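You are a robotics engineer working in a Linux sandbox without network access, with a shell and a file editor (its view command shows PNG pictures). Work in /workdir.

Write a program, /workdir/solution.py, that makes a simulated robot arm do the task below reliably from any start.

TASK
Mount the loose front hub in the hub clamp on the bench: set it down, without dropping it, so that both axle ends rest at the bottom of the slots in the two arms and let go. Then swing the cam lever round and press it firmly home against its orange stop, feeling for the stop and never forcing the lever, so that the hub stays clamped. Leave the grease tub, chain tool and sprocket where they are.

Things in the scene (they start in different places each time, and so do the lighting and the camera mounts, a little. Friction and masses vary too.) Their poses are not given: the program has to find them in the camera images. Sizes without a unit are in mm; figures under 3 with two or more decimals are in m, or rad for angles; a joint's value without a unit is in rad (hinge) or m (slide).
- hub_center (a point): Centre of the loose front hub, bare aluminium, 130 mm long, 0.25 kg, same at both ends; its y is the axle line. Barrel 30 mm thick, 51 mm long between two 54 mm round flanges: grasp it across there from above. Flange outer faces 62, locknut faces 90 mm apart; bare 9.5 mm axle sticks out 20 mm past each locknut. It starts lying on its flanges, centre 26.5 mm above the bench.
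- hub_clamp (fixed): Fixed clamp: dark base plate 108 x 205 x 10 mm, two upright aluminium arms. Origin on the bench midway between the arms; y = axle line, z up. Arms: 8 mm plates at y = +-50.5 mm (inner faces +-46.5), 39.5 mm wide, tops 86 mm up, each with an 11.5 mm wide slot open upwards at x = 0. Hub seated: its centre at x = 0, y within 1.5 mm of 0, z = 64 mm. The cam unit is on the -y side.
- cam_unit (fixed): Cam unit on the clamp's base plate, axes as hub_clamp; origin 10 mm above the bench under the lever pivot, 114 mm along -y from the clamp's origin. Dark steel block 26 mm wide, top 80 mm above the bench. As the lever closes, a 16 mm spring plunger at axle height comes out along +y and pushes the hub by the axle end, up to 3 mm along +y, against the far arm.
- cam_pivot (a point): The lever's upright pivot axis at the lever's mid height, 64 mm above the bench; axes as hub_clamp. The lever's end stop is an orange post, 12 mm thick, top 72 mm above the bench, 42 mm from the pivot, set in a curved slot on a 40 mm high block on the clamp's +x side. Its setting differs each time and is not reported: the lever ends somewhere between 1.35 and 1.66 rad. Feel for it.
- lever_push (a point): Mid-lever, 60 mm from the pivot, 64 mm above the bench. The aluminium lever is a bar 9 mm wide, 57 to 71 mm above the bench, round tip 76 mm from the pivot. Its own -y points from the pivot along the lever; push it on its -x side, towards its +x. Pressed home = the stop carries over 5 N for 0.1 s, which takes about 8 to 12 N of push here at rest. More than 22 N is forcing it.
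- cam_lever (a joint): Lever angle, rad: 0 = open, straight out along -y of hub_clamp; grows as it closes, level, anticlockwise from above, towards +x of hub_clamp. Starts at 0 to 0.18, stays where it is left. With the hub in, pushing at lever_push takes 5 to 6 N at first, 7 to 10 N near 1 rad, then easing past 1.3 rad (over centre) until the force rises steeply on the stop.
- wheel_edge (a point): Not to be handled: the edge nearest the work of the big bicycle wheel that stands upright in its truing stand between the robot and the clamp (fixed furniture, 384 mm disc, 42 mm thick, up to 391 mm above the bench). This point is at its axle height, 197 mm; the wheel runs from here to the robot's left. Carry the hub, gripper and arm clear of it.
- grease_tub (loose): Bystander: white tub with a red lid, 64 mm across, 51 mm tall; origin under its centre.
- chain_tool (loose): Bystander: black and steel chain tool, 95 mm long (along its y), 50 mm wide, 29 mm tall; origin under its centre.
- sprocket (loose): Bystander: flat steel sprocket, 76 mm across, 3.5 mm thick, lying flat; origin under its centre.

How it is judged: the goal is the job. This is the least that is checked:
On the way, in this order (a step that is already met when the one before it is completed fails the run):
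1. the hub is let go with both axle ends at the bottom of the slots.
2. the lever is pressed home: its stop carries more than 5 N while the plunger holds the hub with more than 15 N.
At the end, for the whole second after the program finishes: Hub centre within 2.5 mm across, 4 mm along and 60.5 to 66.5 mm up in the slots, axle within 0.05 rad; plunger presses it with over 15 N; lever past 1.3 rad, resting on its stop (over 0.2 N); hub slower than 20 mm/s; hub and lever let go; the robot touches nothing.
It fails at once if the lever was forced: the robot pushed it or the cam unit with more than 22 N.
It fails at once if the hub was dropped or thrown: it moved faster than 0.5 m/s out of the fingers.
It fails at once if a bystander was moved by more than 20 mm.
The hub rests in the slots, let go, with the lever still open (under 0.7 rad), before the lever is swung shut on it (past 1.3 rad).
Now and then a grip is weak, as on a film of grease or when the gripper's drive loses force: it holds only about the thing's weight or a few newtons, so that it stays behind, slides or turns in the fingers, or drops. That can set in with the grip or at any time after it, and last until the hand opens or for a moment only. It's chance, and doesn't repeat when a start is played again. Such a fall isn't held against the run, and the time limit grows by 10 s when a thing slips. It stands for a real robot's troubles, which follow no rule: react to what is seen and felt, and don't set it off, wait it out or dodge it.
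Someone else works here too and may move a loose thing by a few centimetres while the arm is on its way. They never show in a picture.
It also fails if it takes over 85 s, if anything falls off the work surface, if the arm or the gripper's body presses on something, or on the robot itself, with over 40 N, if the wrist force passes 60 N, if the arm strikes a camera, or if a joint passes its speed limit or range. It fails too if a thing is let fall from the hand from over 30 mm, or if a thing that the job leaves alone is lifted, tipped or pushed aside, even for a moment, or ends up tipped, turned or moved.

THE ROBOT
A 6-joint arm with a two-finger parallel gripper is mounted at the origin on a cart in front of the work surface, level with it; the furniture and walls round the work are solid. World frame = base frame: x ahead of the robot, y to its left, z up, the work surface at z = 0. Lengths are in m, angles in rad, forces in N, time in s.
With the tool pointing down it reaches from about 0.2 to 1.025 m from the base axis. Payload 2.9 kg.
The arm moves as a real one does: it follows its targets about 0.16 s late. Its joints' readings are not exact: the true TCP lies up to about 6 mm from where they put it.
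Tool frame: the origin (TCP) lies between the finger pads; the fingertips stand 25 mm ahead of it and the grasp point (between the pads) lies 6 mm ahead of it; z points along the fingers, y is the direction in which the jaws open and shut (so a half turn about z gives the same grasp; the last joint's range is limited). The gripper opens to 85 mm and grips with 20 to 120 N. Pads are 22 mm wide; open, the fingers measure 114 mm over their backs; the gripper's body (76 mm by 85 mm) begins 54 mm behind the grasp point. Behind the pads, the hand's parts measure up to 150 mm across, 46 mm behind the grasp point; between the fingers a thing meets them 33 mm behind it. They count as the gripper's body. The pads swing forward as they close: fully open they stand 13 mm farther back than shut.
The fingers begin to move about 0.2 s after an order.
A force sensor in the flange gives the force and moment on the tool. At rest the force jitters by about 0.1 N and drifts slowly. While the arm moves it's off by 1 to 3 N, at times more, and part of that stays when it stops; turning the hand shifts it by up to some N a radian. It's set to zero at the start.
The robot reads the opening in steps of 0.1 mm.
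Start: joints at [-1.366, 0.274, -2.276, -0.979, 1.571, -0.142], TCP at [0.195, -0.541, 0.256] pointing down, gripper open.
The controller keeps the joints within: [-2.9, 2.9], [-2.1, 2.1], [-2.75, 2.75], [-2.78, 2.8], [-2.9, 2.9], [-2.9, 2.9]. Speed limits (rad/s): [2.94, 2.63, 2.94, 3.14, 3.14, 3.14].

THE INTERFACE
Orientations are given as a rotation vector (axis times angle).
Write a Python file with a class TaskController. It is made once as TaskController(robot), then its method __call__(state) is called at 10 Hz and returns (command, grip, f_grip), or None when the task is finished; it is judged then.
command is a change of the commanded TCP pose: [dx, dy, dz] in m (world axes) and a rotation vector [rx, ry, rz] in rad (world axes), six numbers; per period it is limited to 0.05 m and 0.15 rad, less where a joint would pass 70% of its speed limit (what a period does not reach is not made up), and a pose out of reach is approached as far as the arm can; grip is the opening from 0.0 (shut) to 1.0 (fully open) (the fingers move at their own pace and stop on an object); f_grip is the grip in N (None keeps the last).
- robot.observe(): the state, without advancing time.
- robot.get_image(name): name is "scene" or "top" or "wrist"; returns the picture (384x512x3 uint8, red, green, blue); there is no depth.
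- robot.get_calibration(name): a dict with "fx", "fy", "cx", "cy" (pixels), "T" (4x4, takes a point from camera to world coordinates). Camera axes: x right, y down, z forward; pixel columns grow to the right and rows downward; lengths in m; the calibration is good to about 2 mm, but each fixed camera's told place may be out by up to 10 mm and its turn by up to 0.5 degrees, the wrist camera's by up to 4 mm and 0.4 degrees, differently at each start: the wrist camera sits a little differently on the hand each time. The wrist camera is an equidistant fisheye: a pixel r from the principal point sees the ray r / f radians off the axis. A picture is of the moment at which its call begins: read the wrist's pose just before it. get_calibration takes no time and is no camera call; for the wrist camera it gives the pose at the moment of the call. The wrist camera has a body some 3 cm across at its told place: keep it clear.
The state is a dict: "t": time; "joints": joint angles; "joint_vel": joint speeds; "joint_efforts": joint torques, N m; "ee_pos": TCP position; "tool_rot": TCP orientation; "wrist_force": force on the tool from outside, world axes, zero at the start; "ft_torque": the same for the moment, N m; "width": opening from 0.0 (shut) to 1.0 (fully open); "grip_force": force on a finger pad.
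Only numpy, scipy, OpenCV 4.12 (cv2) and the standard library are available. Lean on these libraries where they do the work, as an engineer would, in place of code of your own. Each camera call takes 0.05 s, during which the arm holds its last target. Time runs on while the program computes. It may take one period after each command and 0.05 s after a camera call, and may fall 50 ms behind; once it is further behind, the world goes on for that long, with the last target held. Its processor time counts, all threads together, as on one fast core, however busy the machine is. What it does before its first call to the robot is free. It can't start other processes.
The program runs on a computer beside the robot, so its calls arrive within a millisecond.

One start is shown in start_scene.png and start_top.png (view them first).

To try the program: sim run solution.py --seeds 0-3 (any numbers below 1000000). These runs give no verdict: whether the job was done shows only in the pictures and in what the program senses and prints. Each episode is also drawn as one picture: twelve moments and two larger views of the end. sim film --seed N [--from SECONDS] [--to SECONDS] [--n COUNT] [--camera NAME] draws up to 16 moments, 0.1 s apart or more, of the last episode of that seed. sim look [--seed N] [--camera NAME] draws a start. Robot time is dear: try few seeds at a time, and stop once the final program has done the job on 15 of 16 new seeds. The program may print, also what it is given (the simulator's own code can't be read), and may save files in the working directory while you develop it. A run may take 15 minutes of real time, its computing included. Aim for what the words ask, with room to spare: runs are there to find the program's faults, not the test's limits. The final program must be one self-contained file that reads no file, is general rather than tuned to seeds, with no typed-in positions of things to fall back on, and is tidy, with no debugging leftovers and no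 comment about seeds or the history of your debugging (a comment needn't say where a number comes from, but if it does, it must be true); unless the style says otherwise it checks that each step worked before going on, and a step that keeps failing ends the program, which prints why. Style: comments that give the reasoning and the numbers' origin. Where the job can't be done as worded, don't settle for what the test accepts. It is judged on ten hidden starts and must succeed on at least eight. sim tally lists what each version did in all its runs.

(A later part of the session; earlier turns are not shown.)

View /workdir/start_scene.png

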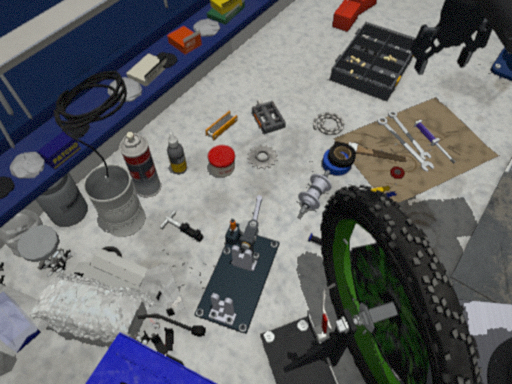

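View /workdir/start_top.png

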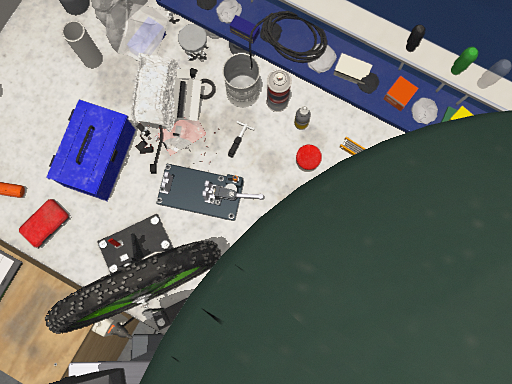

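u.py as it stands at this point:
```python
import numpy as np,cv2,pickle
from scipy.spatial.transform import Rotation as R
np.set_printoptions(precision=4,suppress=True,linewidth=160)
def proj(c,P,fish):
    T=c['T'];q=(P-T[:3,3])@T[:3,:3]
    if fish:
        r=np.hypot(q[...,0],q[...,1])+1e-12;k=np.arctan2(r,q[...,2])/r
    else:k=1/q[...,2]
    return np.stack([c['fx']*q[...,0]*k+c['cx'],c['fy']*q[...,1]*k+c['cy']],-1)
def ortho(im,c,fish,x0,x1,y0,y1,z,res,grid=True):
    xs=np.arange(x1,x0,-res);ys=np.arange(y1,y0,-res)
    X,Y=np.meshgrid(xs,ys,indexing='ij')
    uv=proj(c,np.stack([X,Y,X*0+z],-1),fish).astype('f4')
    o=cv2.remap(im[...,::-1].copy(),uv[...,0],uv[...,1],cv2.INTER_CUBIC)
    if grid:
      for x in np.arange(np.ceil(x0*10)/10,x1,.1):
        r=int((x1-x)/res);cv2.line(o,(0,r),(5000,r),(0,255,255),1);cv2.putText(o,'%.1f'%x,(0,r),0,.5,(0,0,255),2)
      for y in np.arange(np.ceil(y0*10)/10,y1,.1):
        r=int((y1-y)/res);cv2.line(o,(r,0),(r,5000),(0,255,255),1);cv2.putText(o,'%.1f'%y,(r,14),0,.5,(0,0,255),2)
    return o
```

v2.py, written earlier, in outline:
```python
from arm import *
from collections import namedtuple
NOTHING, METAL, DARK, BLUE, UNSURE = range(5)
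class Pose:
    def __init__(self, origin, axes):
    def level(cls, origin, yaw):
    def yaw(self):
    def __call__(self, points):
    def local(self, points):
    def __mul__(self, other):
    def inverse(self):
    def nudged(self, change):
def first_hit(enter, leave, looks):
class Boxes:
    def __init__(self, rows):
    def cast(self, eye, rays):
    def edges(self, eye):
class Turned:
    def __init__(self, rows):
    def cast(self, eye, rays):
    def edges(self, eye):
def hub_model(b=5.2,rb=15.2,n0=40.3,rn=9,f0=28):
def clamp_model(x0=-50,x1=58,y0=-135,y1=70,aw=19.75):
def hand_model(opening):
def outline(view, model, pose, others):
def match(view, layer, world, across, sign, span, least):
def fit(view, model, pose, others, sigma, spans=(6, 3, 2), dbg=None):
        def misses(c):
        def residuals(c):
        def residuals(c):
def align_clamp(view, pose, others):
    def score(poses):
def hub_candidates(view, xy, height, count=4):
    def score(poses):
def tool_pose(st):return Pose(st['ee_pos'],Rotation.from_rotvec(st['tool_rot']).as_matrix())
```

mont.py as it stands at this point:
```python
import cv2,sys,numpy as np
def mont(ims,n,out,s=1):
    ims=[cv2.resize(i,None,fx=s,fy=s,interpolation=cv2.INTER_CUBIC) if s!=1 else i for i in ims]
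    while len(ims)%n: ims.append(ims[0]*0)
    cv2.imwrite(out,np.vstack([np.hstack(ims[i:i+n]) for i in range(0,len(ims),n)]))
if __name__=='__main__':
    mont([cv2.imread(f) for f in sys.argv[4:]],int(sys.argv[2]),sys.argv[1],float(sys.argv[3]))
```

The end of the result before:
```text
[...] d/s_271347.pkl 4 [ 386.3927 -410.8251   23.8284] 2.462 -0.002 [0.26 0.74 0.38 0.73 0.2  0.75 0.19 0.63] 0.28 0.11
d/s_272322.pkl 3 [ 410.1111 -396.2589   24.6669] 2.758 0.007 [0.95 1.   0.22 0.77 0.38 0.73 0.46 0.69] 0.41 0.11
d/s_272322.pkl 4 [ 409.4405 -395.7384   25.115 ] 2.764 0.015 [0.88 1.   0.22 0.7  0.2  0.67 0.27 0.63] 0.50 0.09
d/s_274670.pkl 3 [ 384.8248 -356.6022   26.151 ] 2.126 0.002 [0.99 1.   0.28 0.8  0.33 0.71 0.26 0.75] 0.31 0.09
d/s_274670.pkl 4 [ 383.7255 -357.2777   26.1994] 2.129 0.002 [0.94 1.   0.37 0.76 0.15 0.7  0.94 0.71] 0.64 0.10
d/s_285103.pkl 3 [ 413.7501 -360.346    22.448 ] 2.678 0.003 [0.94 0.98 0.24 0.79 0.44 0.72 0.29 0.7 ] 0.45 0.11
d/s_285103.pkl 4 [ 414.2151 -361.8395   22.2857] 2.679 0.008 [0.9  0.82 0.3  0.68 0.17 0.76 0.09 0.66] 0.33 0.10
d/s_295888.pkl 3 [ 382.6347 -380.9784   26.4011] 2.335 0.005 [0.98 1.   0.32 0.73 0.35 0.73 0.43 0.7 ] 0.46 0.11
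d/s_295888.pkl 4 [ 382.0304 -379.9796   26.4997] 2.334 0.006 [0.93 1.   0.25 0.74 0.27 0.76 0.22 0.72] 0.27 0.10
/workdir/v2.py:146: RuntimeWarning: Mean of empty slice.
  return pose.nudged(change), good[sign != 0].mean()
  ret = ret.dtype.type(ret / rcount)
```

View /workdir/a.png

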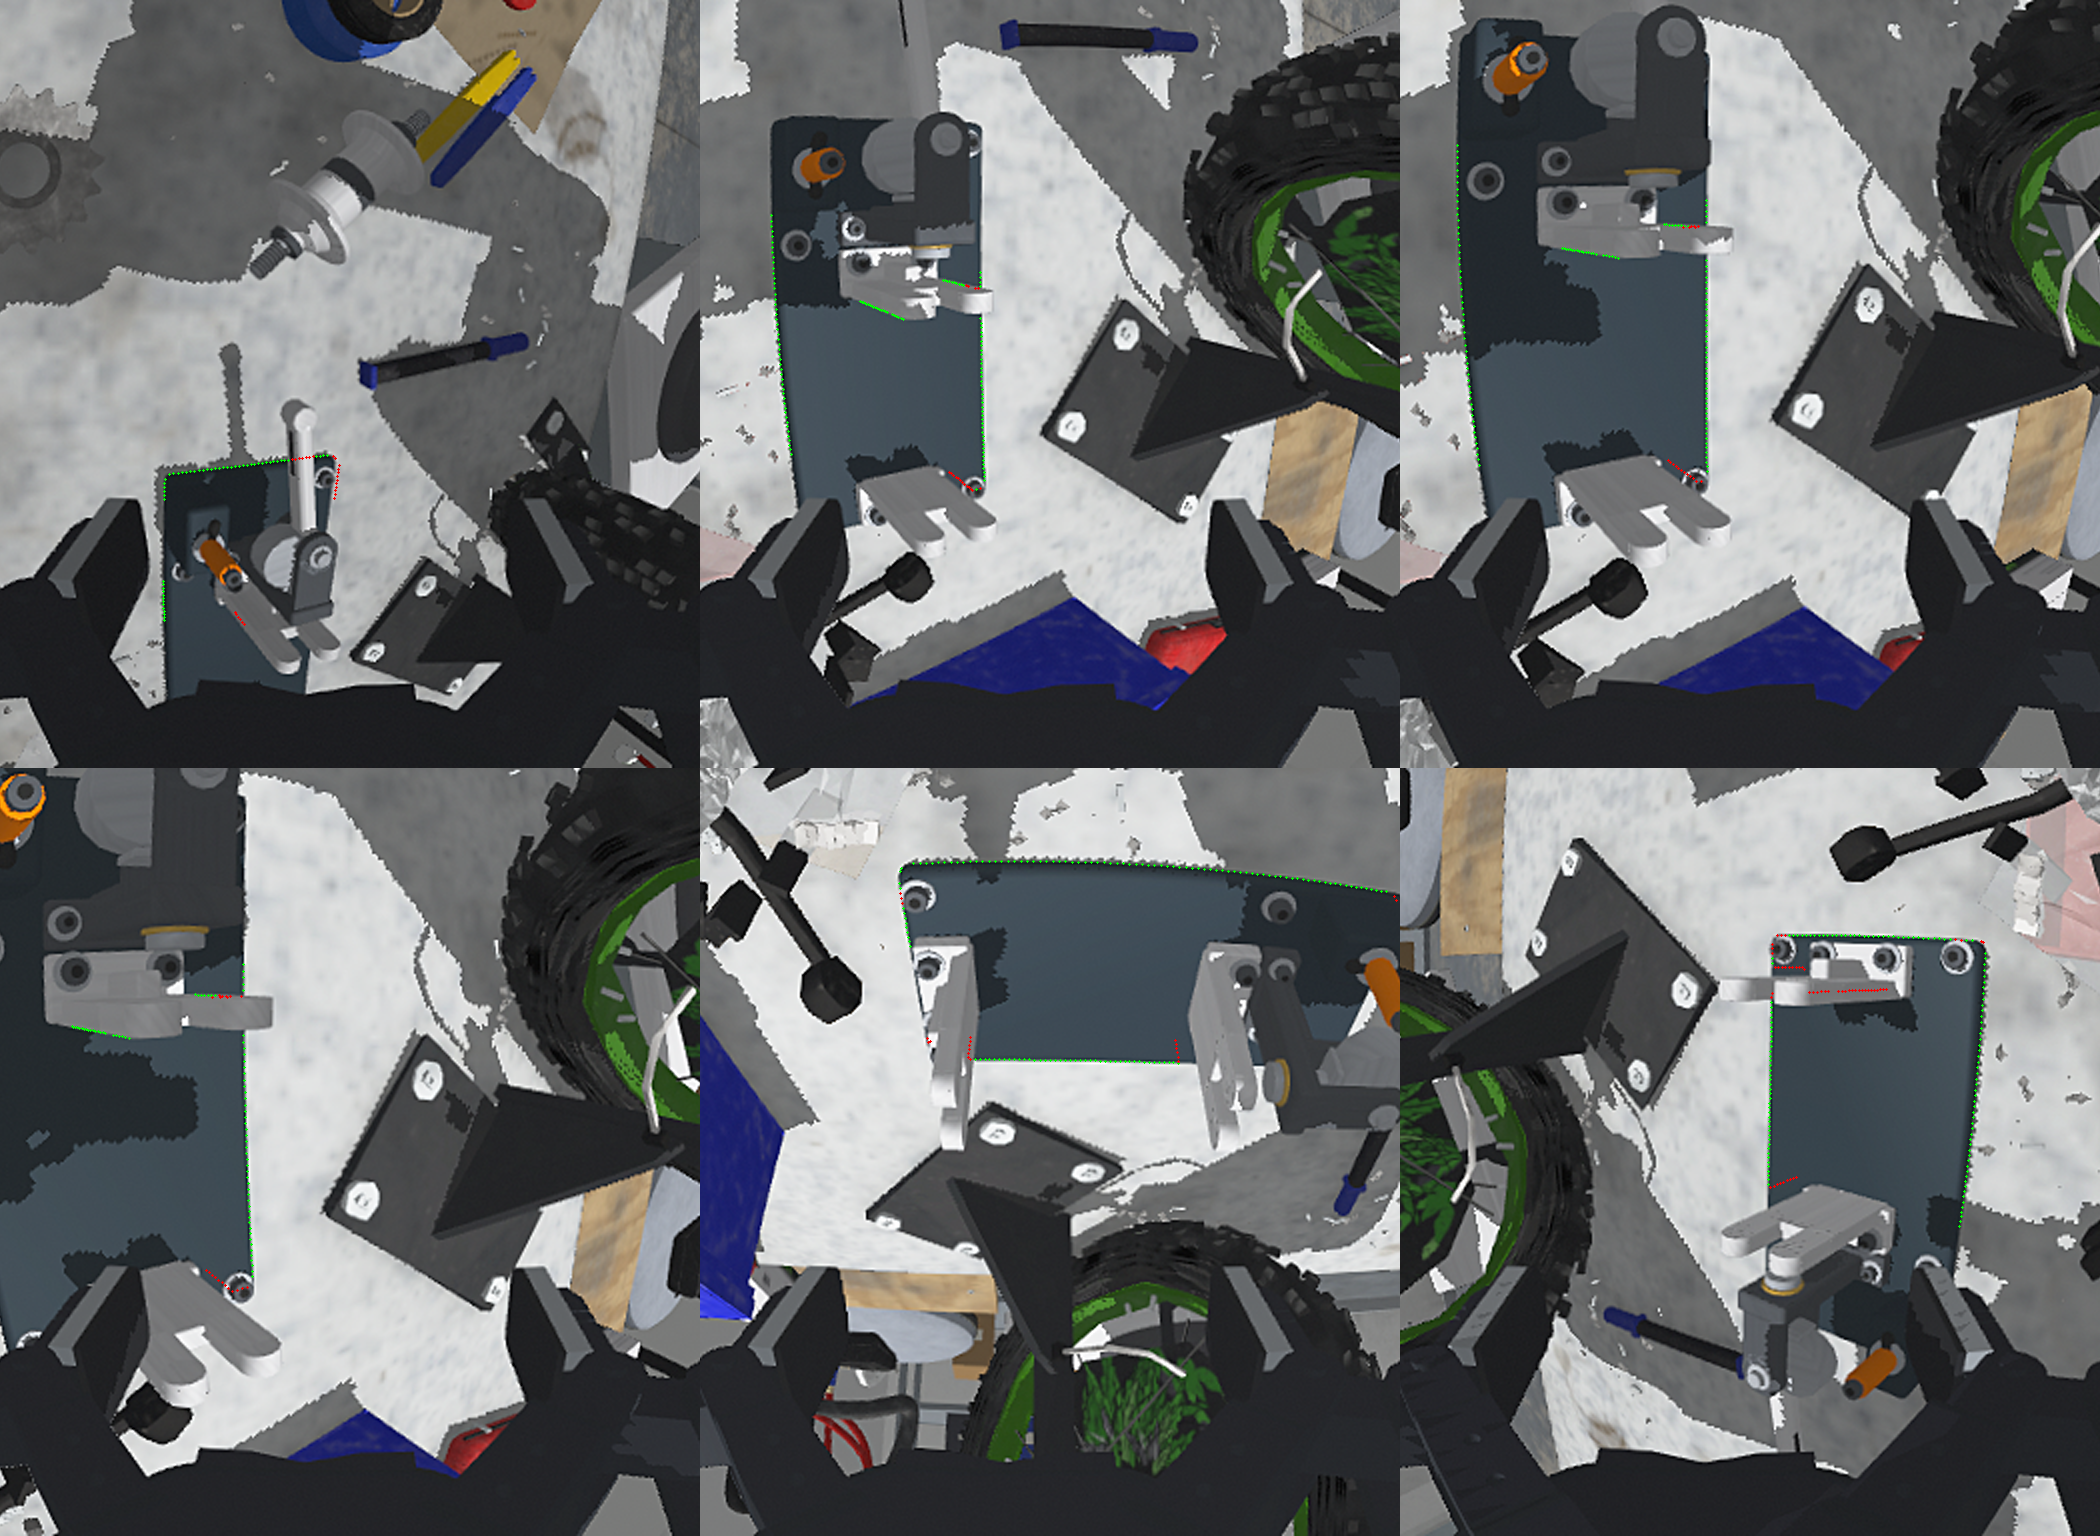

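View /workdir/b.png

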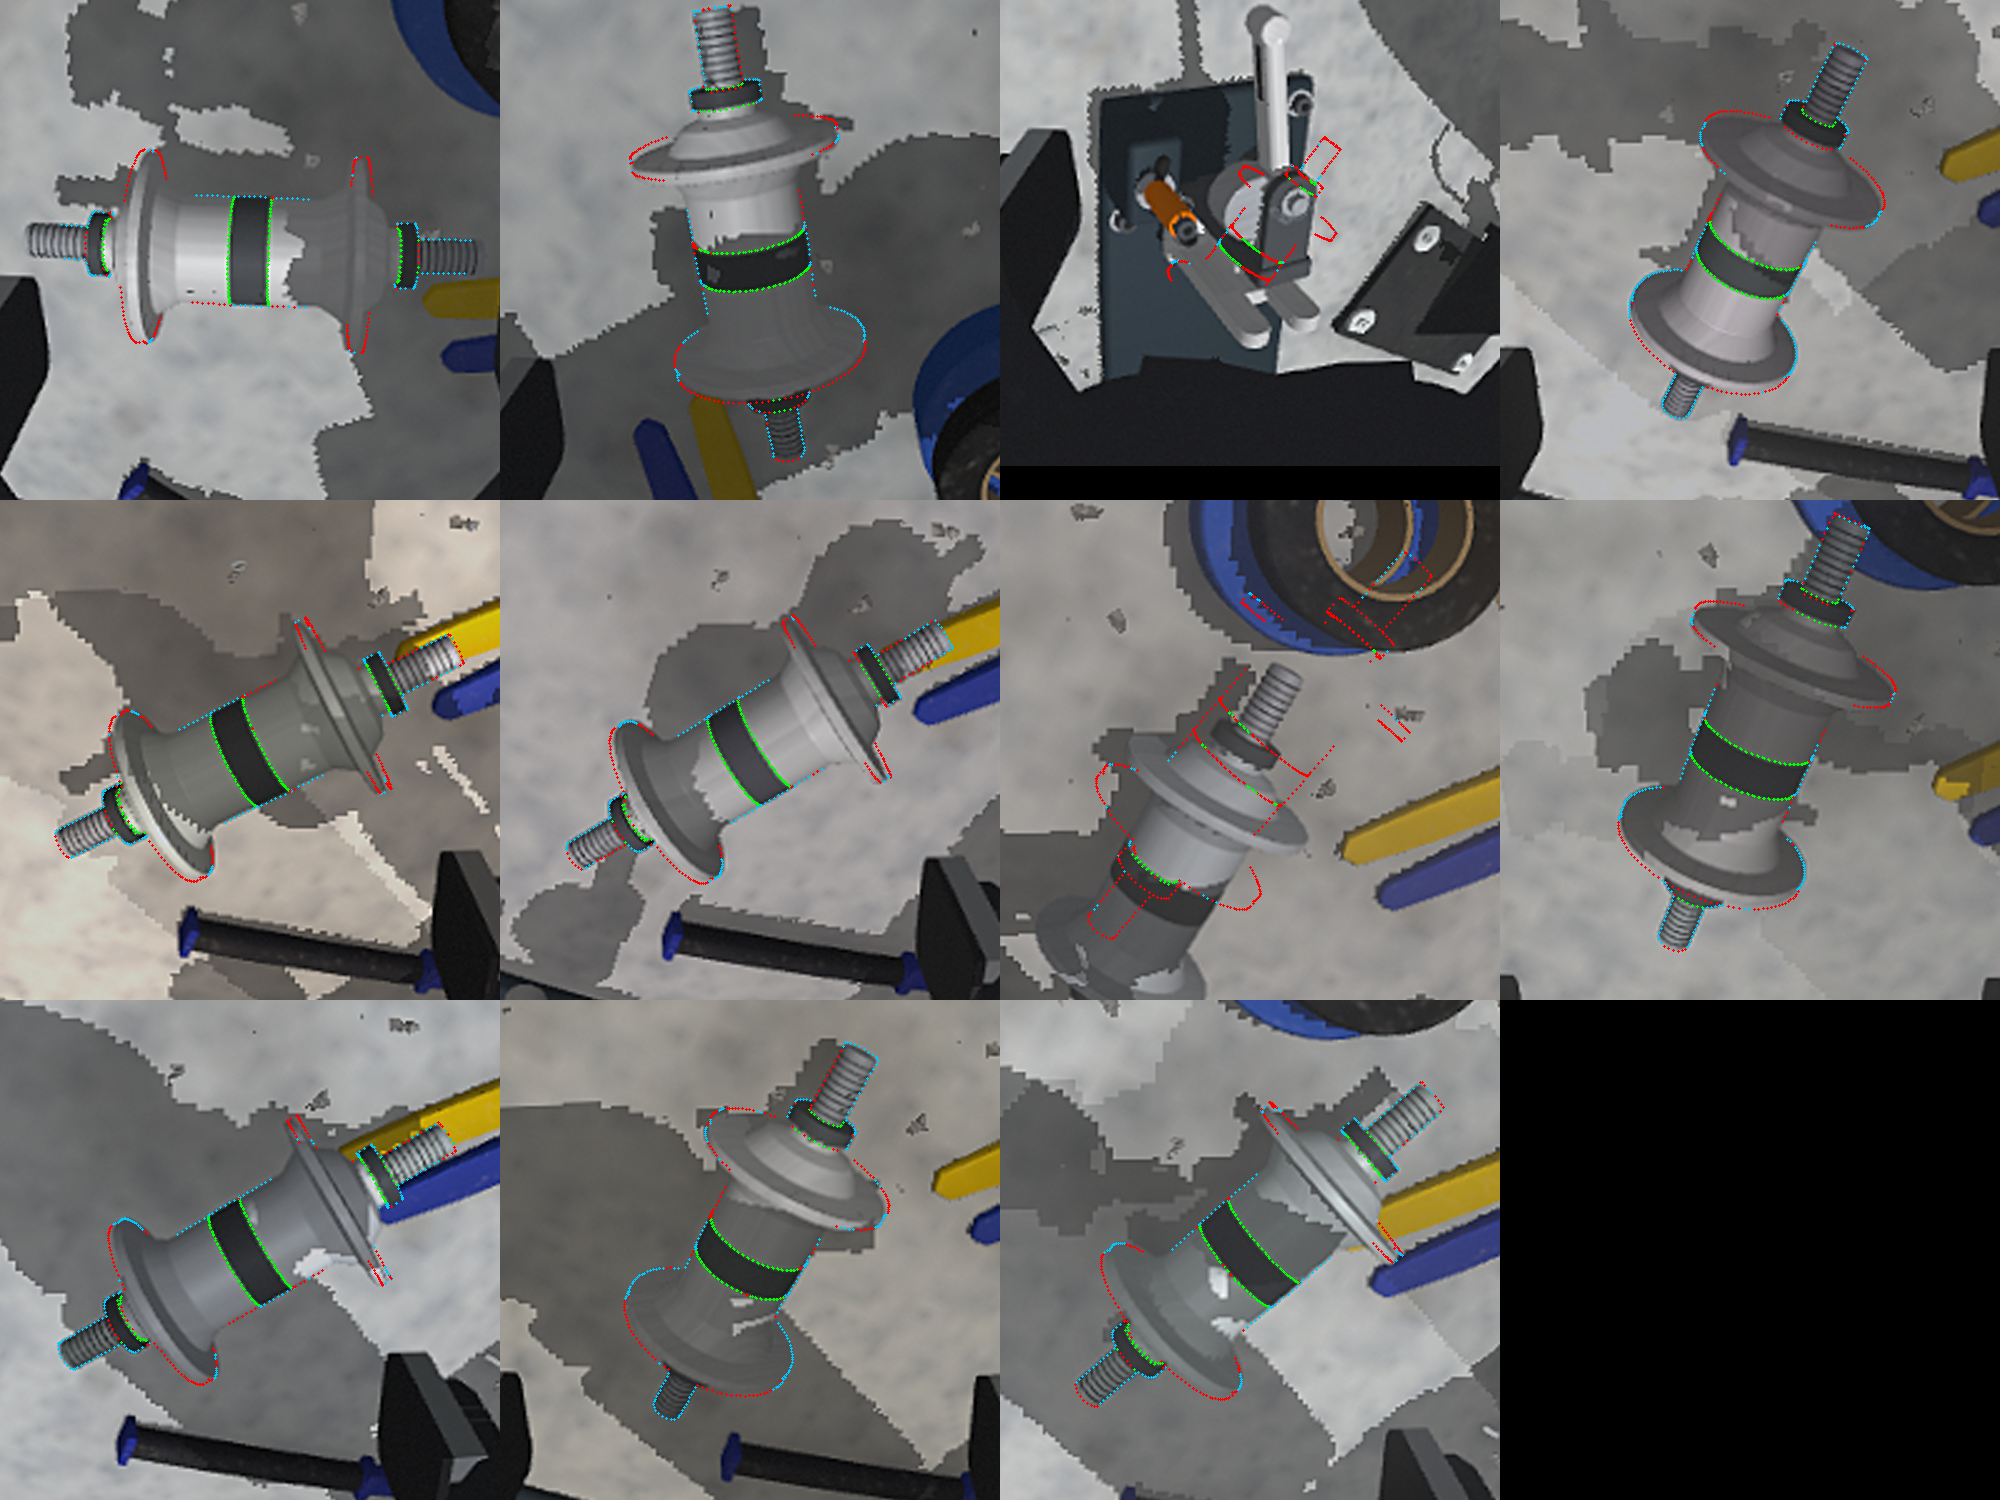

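```bash
cd /workdir; cat > t3.py <<'E'
from u import *
from v2 import *
import v2
from mont import mont
D,L=pickle.load(open('d/r_1.pkl','rb'))
I=(17,20,23,26,29,32,35,38)
V=[View(D[i][1],D[i][2],1) for i in I];C0=[Pose(v.eye,v.axes) for v in V]
dims0=np.array([-46,62,-137,68.]);x=np.zeros(16);P0=Pose.level([.563,-.128,-.003],-.49)
def setc(x):
    for v,c in zip(V,C0):
        p=c.nudged(x[6:12]);v.eye,v.axes=p.origin,p.axes
for span in (14,10,8,6,4,3,3,2,2):
    setc(x);d=dims0+x[12:]*1e3;M=clamp_model(*d);P=P0.nudged(x[:6]);S=[]
    for v,i in zip(V,I):
        pts,ac,sg=outline(v,M,P,[(hand_model(.085),tool_pose(D[i][3]))])
        tg,n,f=match(v,v.blue,P(pts),ac@P.axes.T,sg,span,.07)
        J=np.zeros((len(pts),3,4))
        for k in range(4):J[:,k//2,k]=(abs(pts[:,k//2]*1e3-d[k])<1e-3)
        S.append((pts-J@x[12:],J,tg,n,f*np.where(pts[:,2]>.011,2,1)))
    def res(x):
        setc(x);P=P0.nudged(x[:6])
        return np.concatenate([f*((v.project(P(p+J@x[12:]))-tg)*n).sum(1) for v,(p,J,tg,n,f) in zip(V,S)]+[x[6:12]/np.array([.003]*3+[.005]*3)*.3])
    r=least_squares(res,x,loss='cauchy',f_scale=span/4,x_scale=.001);x=r.x
    print(span,x[:12]*1e3,dims0+x[12:]*1e3,np.median(abs(r.fun)))
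setc(x);P=P0.nudged(x[:6]);ims=[]
M=clamp_model(*(dims0+x[12:]*1e3));pts,_=M.edges(0)
for v,i in zip(V,I):
    px=v.project(P(pts));im=draw(D[i][1],dict(px=px,good=px[:,0]*0,sign=px[:,0]),3)
    a,b=(v.project(P([0,-.02,.04]))*3).astype(int);ims.append(np.pad(im,((500,500),(500,500),(0,0)))[b+50:b+950,a+150:a+800])
mont([ims[k] for k in (1,3,4,5,6,7)],3,'a.png')
E
python3 t3.py
```

View /workdir/a.png

```text
14 [  5.8197  -5.809   -3.178   -4.2584 -32.9258  -6.9874  -1.3988  -1.6841   6.4637   6.2853   4.4684  12.1296] [ -52.676    52.8912 -130.0154   73.1955] 0.26434264084328646
10 [  9.9483  -5.4903   1.8718  -4.0603 -13.8279  -7.7358  -1.8961  -1.0803   0.4156   1.1586   5.2168  10.3043] [ -52.3338   52.2111 -129.2308   73.0587] 0.2623884397236049
8 [ 10.2556  -5.4906   2.121   -3.3731 -17.1548  -7.9222  -1.5538  -0.9408   0.139    1.2223   3.9919  10.341 ] [ -52.575    52.1574 -129.1283   73.0052] 0.23527759539932502
6 [ 10.2936  -5.4699   2.0946  -2.879  -19.2474  -7.876   -1.5987  -0.9984   0.2051   1.0711   4.1614  10.2155] [ -52.6909   52.1078 -129.1273   72.9923] 0.24292689241866128
4 [ 10.4412  -5.4574   2.3407  -2.5236 -20.1763  -8.0833  -1.5232  -1.028    0.0374   0.796    3.8734  10.146 ] [ -52.6779   52.1129 -129.1388   72.9853] 0.24644230835163347
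3 [ 10.51    -5.4113   2.4161  -1.0177 -22.2324  -8.2981  -1.4942  -1.2924   0.0976  -0.1799   3.8216   9.7548] [ -52.7668   52.0492 -129.0285   72.7549] 0.2190438544996397
3 [ 10.5629  -5.4355   2.3688  -1.7566 -23.3822  -8.2403  -1.524   -1.2953   0.0926  -0.1631   3.9234   9.9791] [ -52.8801   51.9999 -129.0436   72.7512] 0.2387139900018791
2 [ 10.5825  -5.431    2.2073  -0.7452 -26.5849  -8.3263  -1.4099  -1.4771   0.3371  -0.5996   3.6134   9.6855] [ -53.1263   51.8701 -128.9317   72.8026] 0.21295256123897963
2 [ 10.4863  -5.4376   2.1382  -1.0899 -26.1962  -8.3148  -1.4658  -1.5168   0.387   -0.5789   3.805    9.7788] [ -53.0653   51.9186 -128.9567   72.8308] 0.24458825327515515
```

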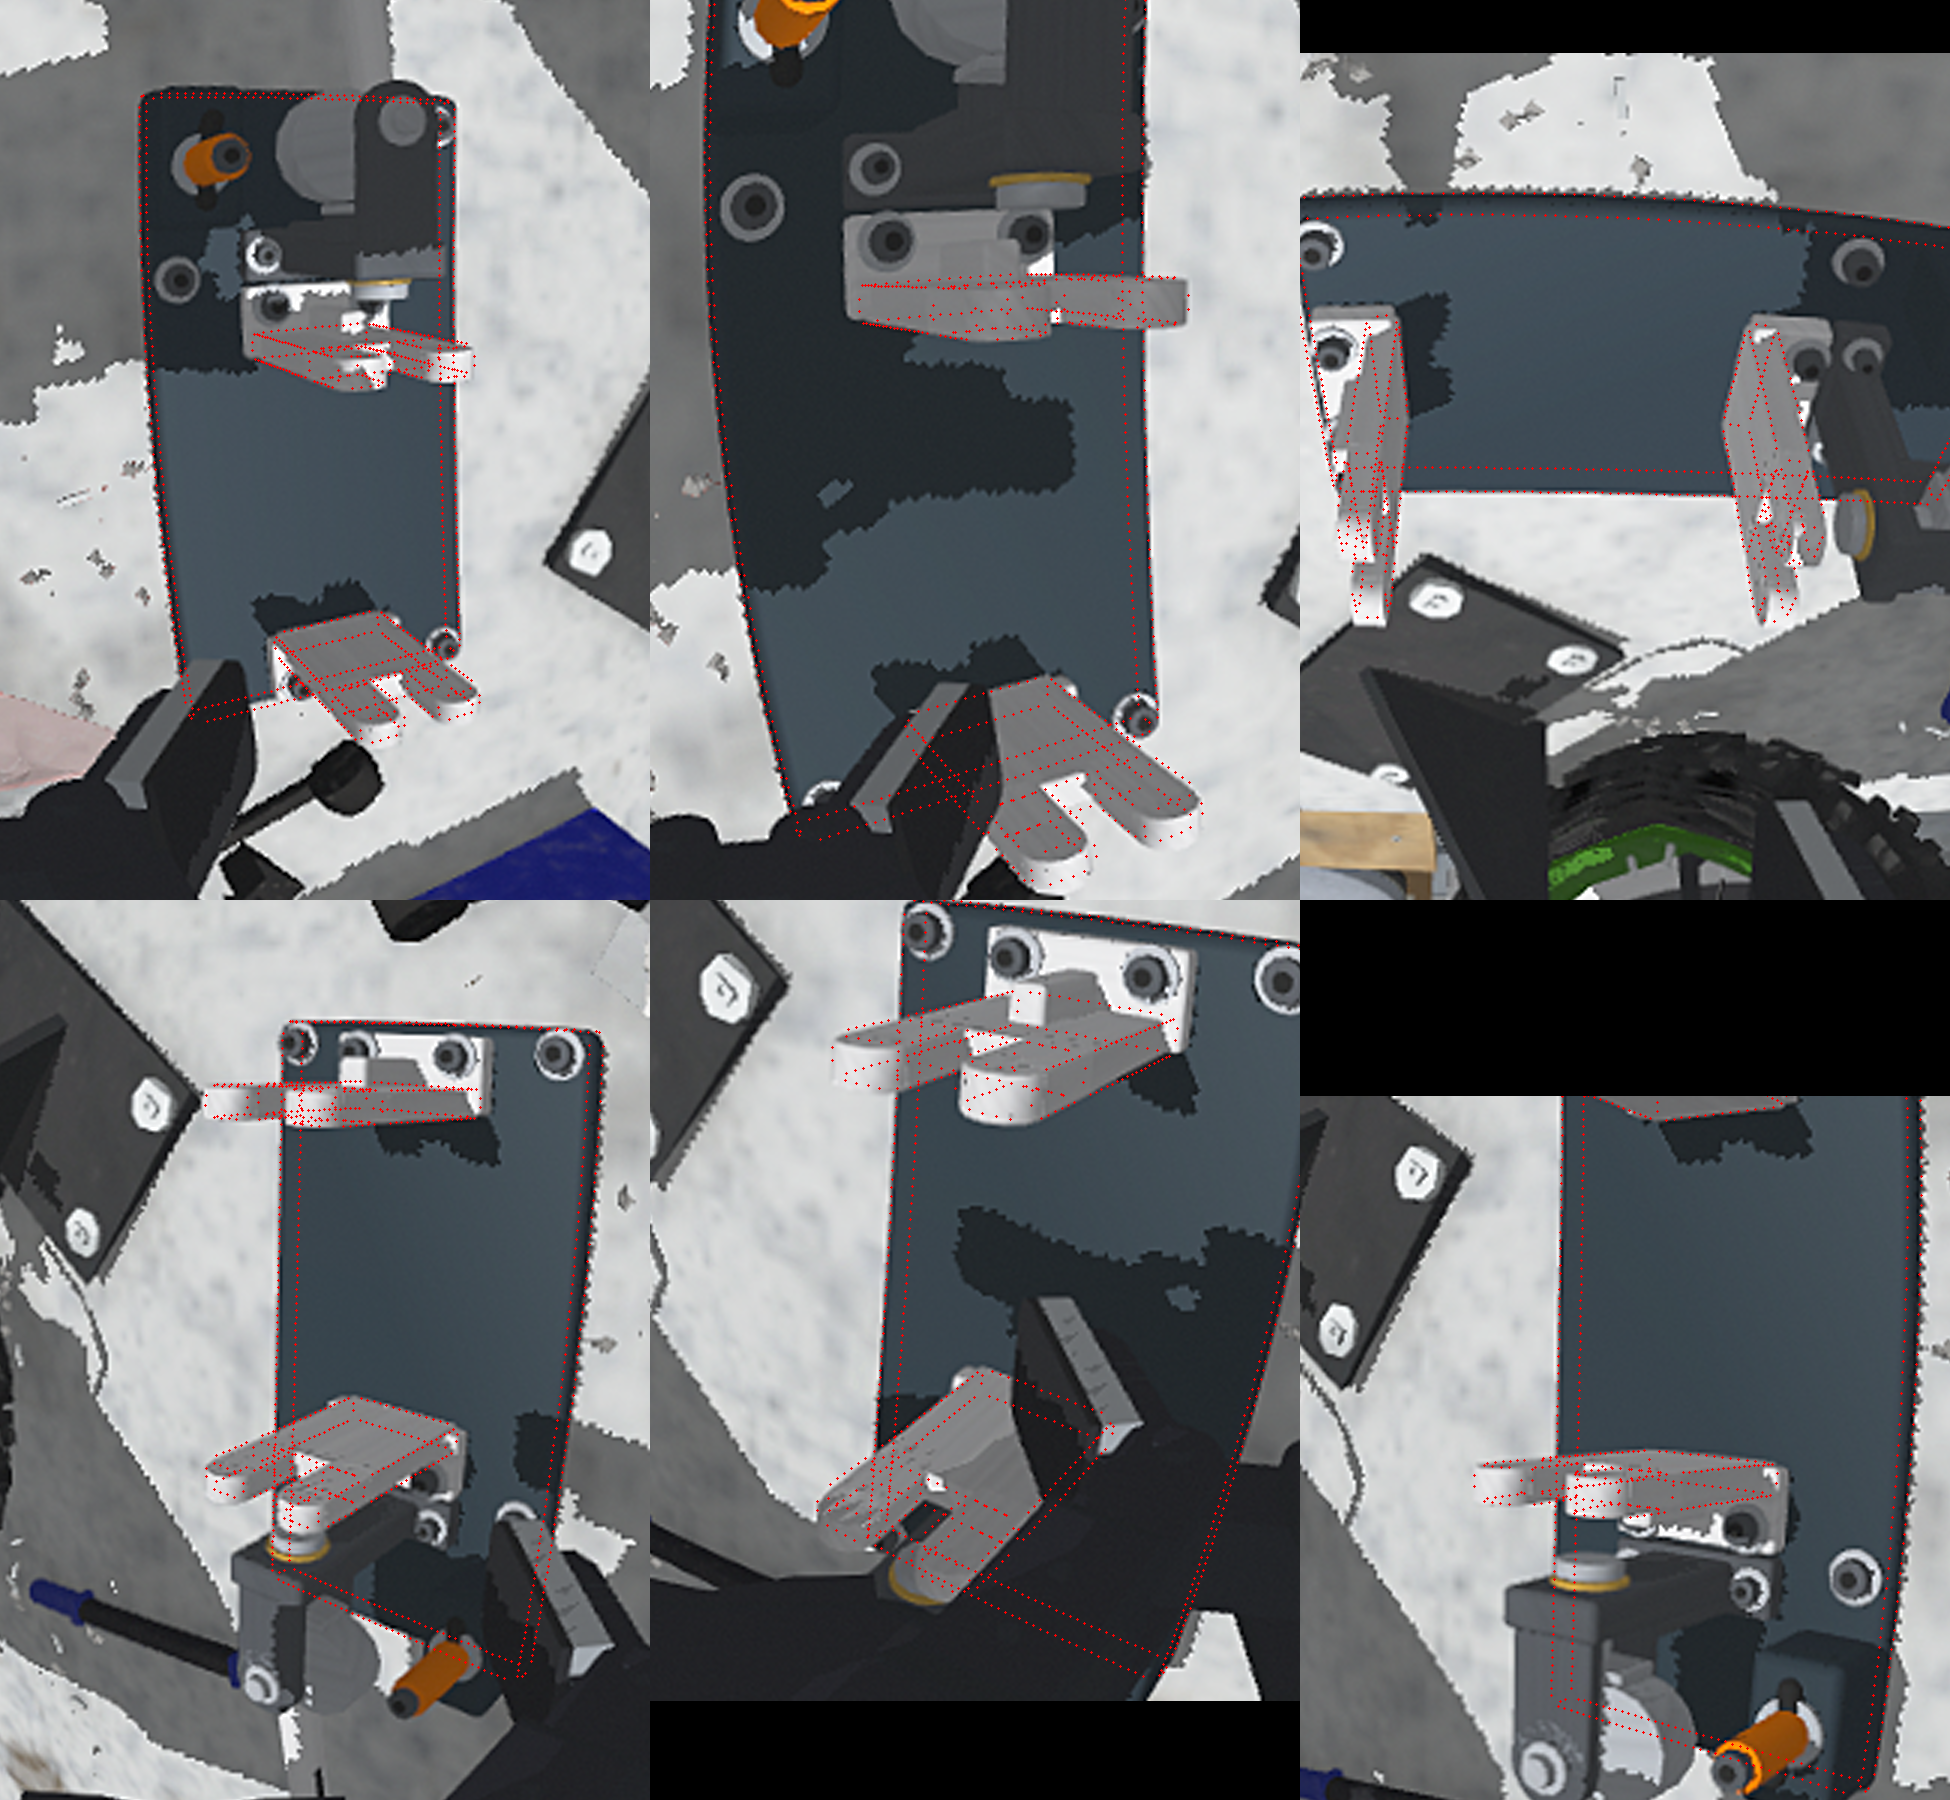

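```bash
cd /workdir; cat > t3.py <<'E'
from u import *
from v2 import *
import v2,glob
from mont import mont
D,L=pickle.load(open('d/r_1.pkl','rb'))
I=(17,20,23,26,29,32,35,38)
V=[View(D[i][1],D[i][2],1) for i in I];C0=[Pose(v.eye,v.axes) for v in V]
def cm(y0):
  aw=19.75
  rows=[(-54,54,y0,y0+205,0,10,BLUE),(-26,26,-128,-66,10,86,UNSURE),(24,54,-128,-92,10,42,UNSURE),(30,52,-122,-96,40,78,UNSURE)]
  for s in (-1,1):
    y=sorted([46.5*s,54.5*s])
    rows+=[(-aw,aw,*y,10,59.25,METAL),(-aw,-5.75,*y,59.25,79,METAL),(5.75,aw,*y,59.25,79,METAL),(-aw,aw,*y,79,86,UNSURE),(-24,24,*sorted([47.5*s,70*s]),10,16,UNSURE)]
  return Boxes(rows)
x=np.zeros(17);x[:3]=.01,-.005,.002;x[5]=-.008;x[13]=.003;P0=Pose.level([.563,-.128,-.003],-.49)
def setc(x):
    for v,c in zip(V,C0):
        p=c.nudged(x[6:12]);v.eye,v.axes=p.origin,p.axes;v.focal=np.ones(2)*D[2][2]['fx']*(1+x[16])
for span in (10,8,6,4,3,3,2,2):
    setc(x);M=cm(-130);P=P0.nudged(x[:6]);S=[]
    for v,i in zip(V,I):
        pts,ac,sg=outline(v,M,P,[(hand_model(.085),tool_pose(D[i][3]))])
        plate=(abs(pts[:,0])>.0539)|(pts[:,1]>.0749)|(pts[:,1]<-.1299);ins=ac*sg[:,None]
        J=np.zeros((len(pts),3,4));J[:,1,0]=plate
        k=(abs(ac).sum(1)-1)[:,None]
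        J[:,:,1]=ins*k*plate[:,None];J[:,:,2]=-ins*k*~plate[:,None];J[:,:,3]=ins
        tg,n,f=match(v,v.blue,P(pts+J@x[12:16]),ac@P.axes.T,sg,span,.07)
        S.append((pts,J,tg,n,f*np.where(plate,1,2)))
    def res(x):
        setc(x);P=P0.nudged(x[:6])
        return np.concatenate([f*((v.project(P(p+J@x[12:16]))-tg)*n).sum(1) for v,(p,J,tg,n,f) in zip(V,S)]+[x[6:12]/np.array([.003]*3+[.005]*3)*.3,[x[16]/.003*.3]])
    r=least_squares(res,x,loss='cauchy',f_scale=span/4,x_scale=.001);x=r.x
    print(span,(x*1e3).round(2),np.median(abs(r.fun)))
# hub profile: mean miss per feature
acc={}
for f in ['d/r_1.pkl','d/r_2.pkl','d/r_3.pkl']+sorted(glob.glob('d/s_*')):
    D,L=pickle.load(open(f,'rb'))
    for i in ((8,11) if 'r_1' in f else (4,)):
        _,im,c,st=D[i];v=View(im,c,1);O=[(hand_model(.085),tool_pose(st))]
        p,s=hub_candidates(v,grid(np.arange(.35,.45,.003),np.arange(-.42,-.32,.003)),.0265)[0]
        if s<.8:continue
        H=Turned([(-5,5,15.1,DARK),(5,17,15,METAL),(17,23,16,UNSURE),(23,26.5,19,UNSURE),(26.5,29.5,26.6,METAL),(29.5,34,16,UNSURE),(34,37,12,UNSURE),(37,40.3,7.5,METAL),(40.3,45,9,DARK),(45,65,4.75,METAL)])
        dbg={};p,q=fit(v,H,p,O,np.array([.01,.01,.004,.01,.001,.1]),spans=(6,3,3),dbg=dbg)
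        for P,m,fd,a in zip(dbg['points'],dbg['m'],dbg['found'],dbg['across']):
            if fd:
                r=np.hypot(P[0],P[2]);y=abs(P[1]);rim=abs(a[1])>1e-6 and min(abs(y-np.r_[H.y0,H.y1]))<1e-6
                acc.setdefault((round(r*1e3,1),round(y*1e3,1) if rim else -1),[]).append((a[1]*np.sign(P[1]),(a[0]*P[0]+a[2]*P[2])/r,-m*np.linalg.norm(p(P)-v.eye)/322*1e3))
for k,a in sorted(acc.items()):
    a=np.array(a);r=least_squares(lambda x:np.r_[a[:,:2]@x-a[:,2],x*.1],[0,0],loss='cauchy',f_scale=.3);print(k,len(a),'dy,dr',r.x,np.median(abs(r.fun)))
E
python3 t3.py
```

```text
10 [ 7.55 -5.39 -0.78 -1.94 11.6  -7.1  -1.52 -1.55  3.05  1.72  4.38  9.25 -1.34  5.38  0.75  0.17 -2.39] 0.2088753197612246
8 [ 7.65 -5.38 -0.66 -2.36 11.98 -7.12 -1.53 -1.57  2.84  1.4   4.37  9.08 -1.33  5.43  0.78  0.16 -2.28] 0.237021472927983
6 [ 7.7  -5.37 -0.61 -2.2  11.86 -7.03 -1.49 -1.54  2.87  1.48  4.29  8.95 -1.3   5.38  0.81  0.17 -2.72] 0.24532711477345856
4 [ 7.91 -5.37 -0.35 -2.19 12.3  -7.15 -1.44 -1.41  2.44  1.56  4.04  9.02 -1.31  5.43  0.79  0.16 -2.4 ] 0.24282466815352033
3 [ 7.95 -5.37 -0.31 -2.09 12.3  -7.18 -1.48 -1.38  2.31  1.59  4.19  9.07 -1.29  5.4   0.82  0.17 -2.18] 0.23989608898144546
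3 [ 8.07 -5.37 -0.16 -2.15 12.49 -7.19 -1.42 -1.32  2.18  1.58  3.97  9.04 -1.3   5.43  0.8   0.17 -2.38] 0.2462123822726654
2 [ 8.19 -5.36 -0.03 -2.04 12.46 -7.35 -1.51 -1.24  1.89  1.69  4.23  9.16 -1.24  5.37  0.84  0.18 -2.08] 0.2293106012918753
2 [ 8.32 -5.36  0.15 -1.91 12.59 -7.33 -1.4  -1.18  1.73  1.7   3.85  9.1  -1.28  5.41  0.82  0.18 -2.15] 0.2400267538677144
(np.float64(4.7), -1) 42 dy,dr [0.     0.1343] 0.17437556695731257
(np.float64(4.8), -1) 385 dy,dr [0.     0.1887] 0.16132897301563934
(np.float64(4.8), np.float64(45.0)) 46 dy,dr [-0.3136 -0.4448] 0.04798773331039689
(np.float64(4.8), np.float64(65.0)) 193 dy,dr [-0.5791 -0.6822] 0.25840385655306075
(np.float64(7.5), -1) 10 dy,dr [0.     0.0481] 0.5305005364022327
(np.float64(7.5), np.float64(40.3)) 133 dy,dr [ 0.263  -0.0649] 0.10191128920468148
(np.float64(9.0), -1) 59 dy,dr [0.     0.0859] 0.09556504132012011
(np.float64(9.0), np.float64(40.3)) 282 dy,dr [ 0.1032 -0.4714] 0.14643901691486488
(np.float64(9.0), np.float64(45.0)) 360 dy,dr [-0.2334  0.0167] 0.14815487310589767
(np.float64(15.0), -1) 230 dy,dr [ 0.     -0.1523] 0.1834084130288594
(np.float64(15.0), np.float64(5.0)) 587 dy,dr [-0.0348  0.0356] 0.05317182012235749
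(np.float64(15.1), -1) 118 dy,dr [ 0.     -0.0332] 0.03745908453154373
(np.float64(15.1), np.float64(5.0)) 629 dy,dr [-0.0357 -0.0842] 0.09357341421786569
(np.float64(26.6), -1) 37 dy,dr [0.     0.1111] 0.13995416922582582
(np.float64(26.6), np.float64(26.5)) 630 dy,dr [0.2503 0.0168] 0.13318346626446725
(np.float64(26.6), np.float64(29.5)) 631 dy,dr [ 0.0387 -0.0087] 0.13863135034497875
```

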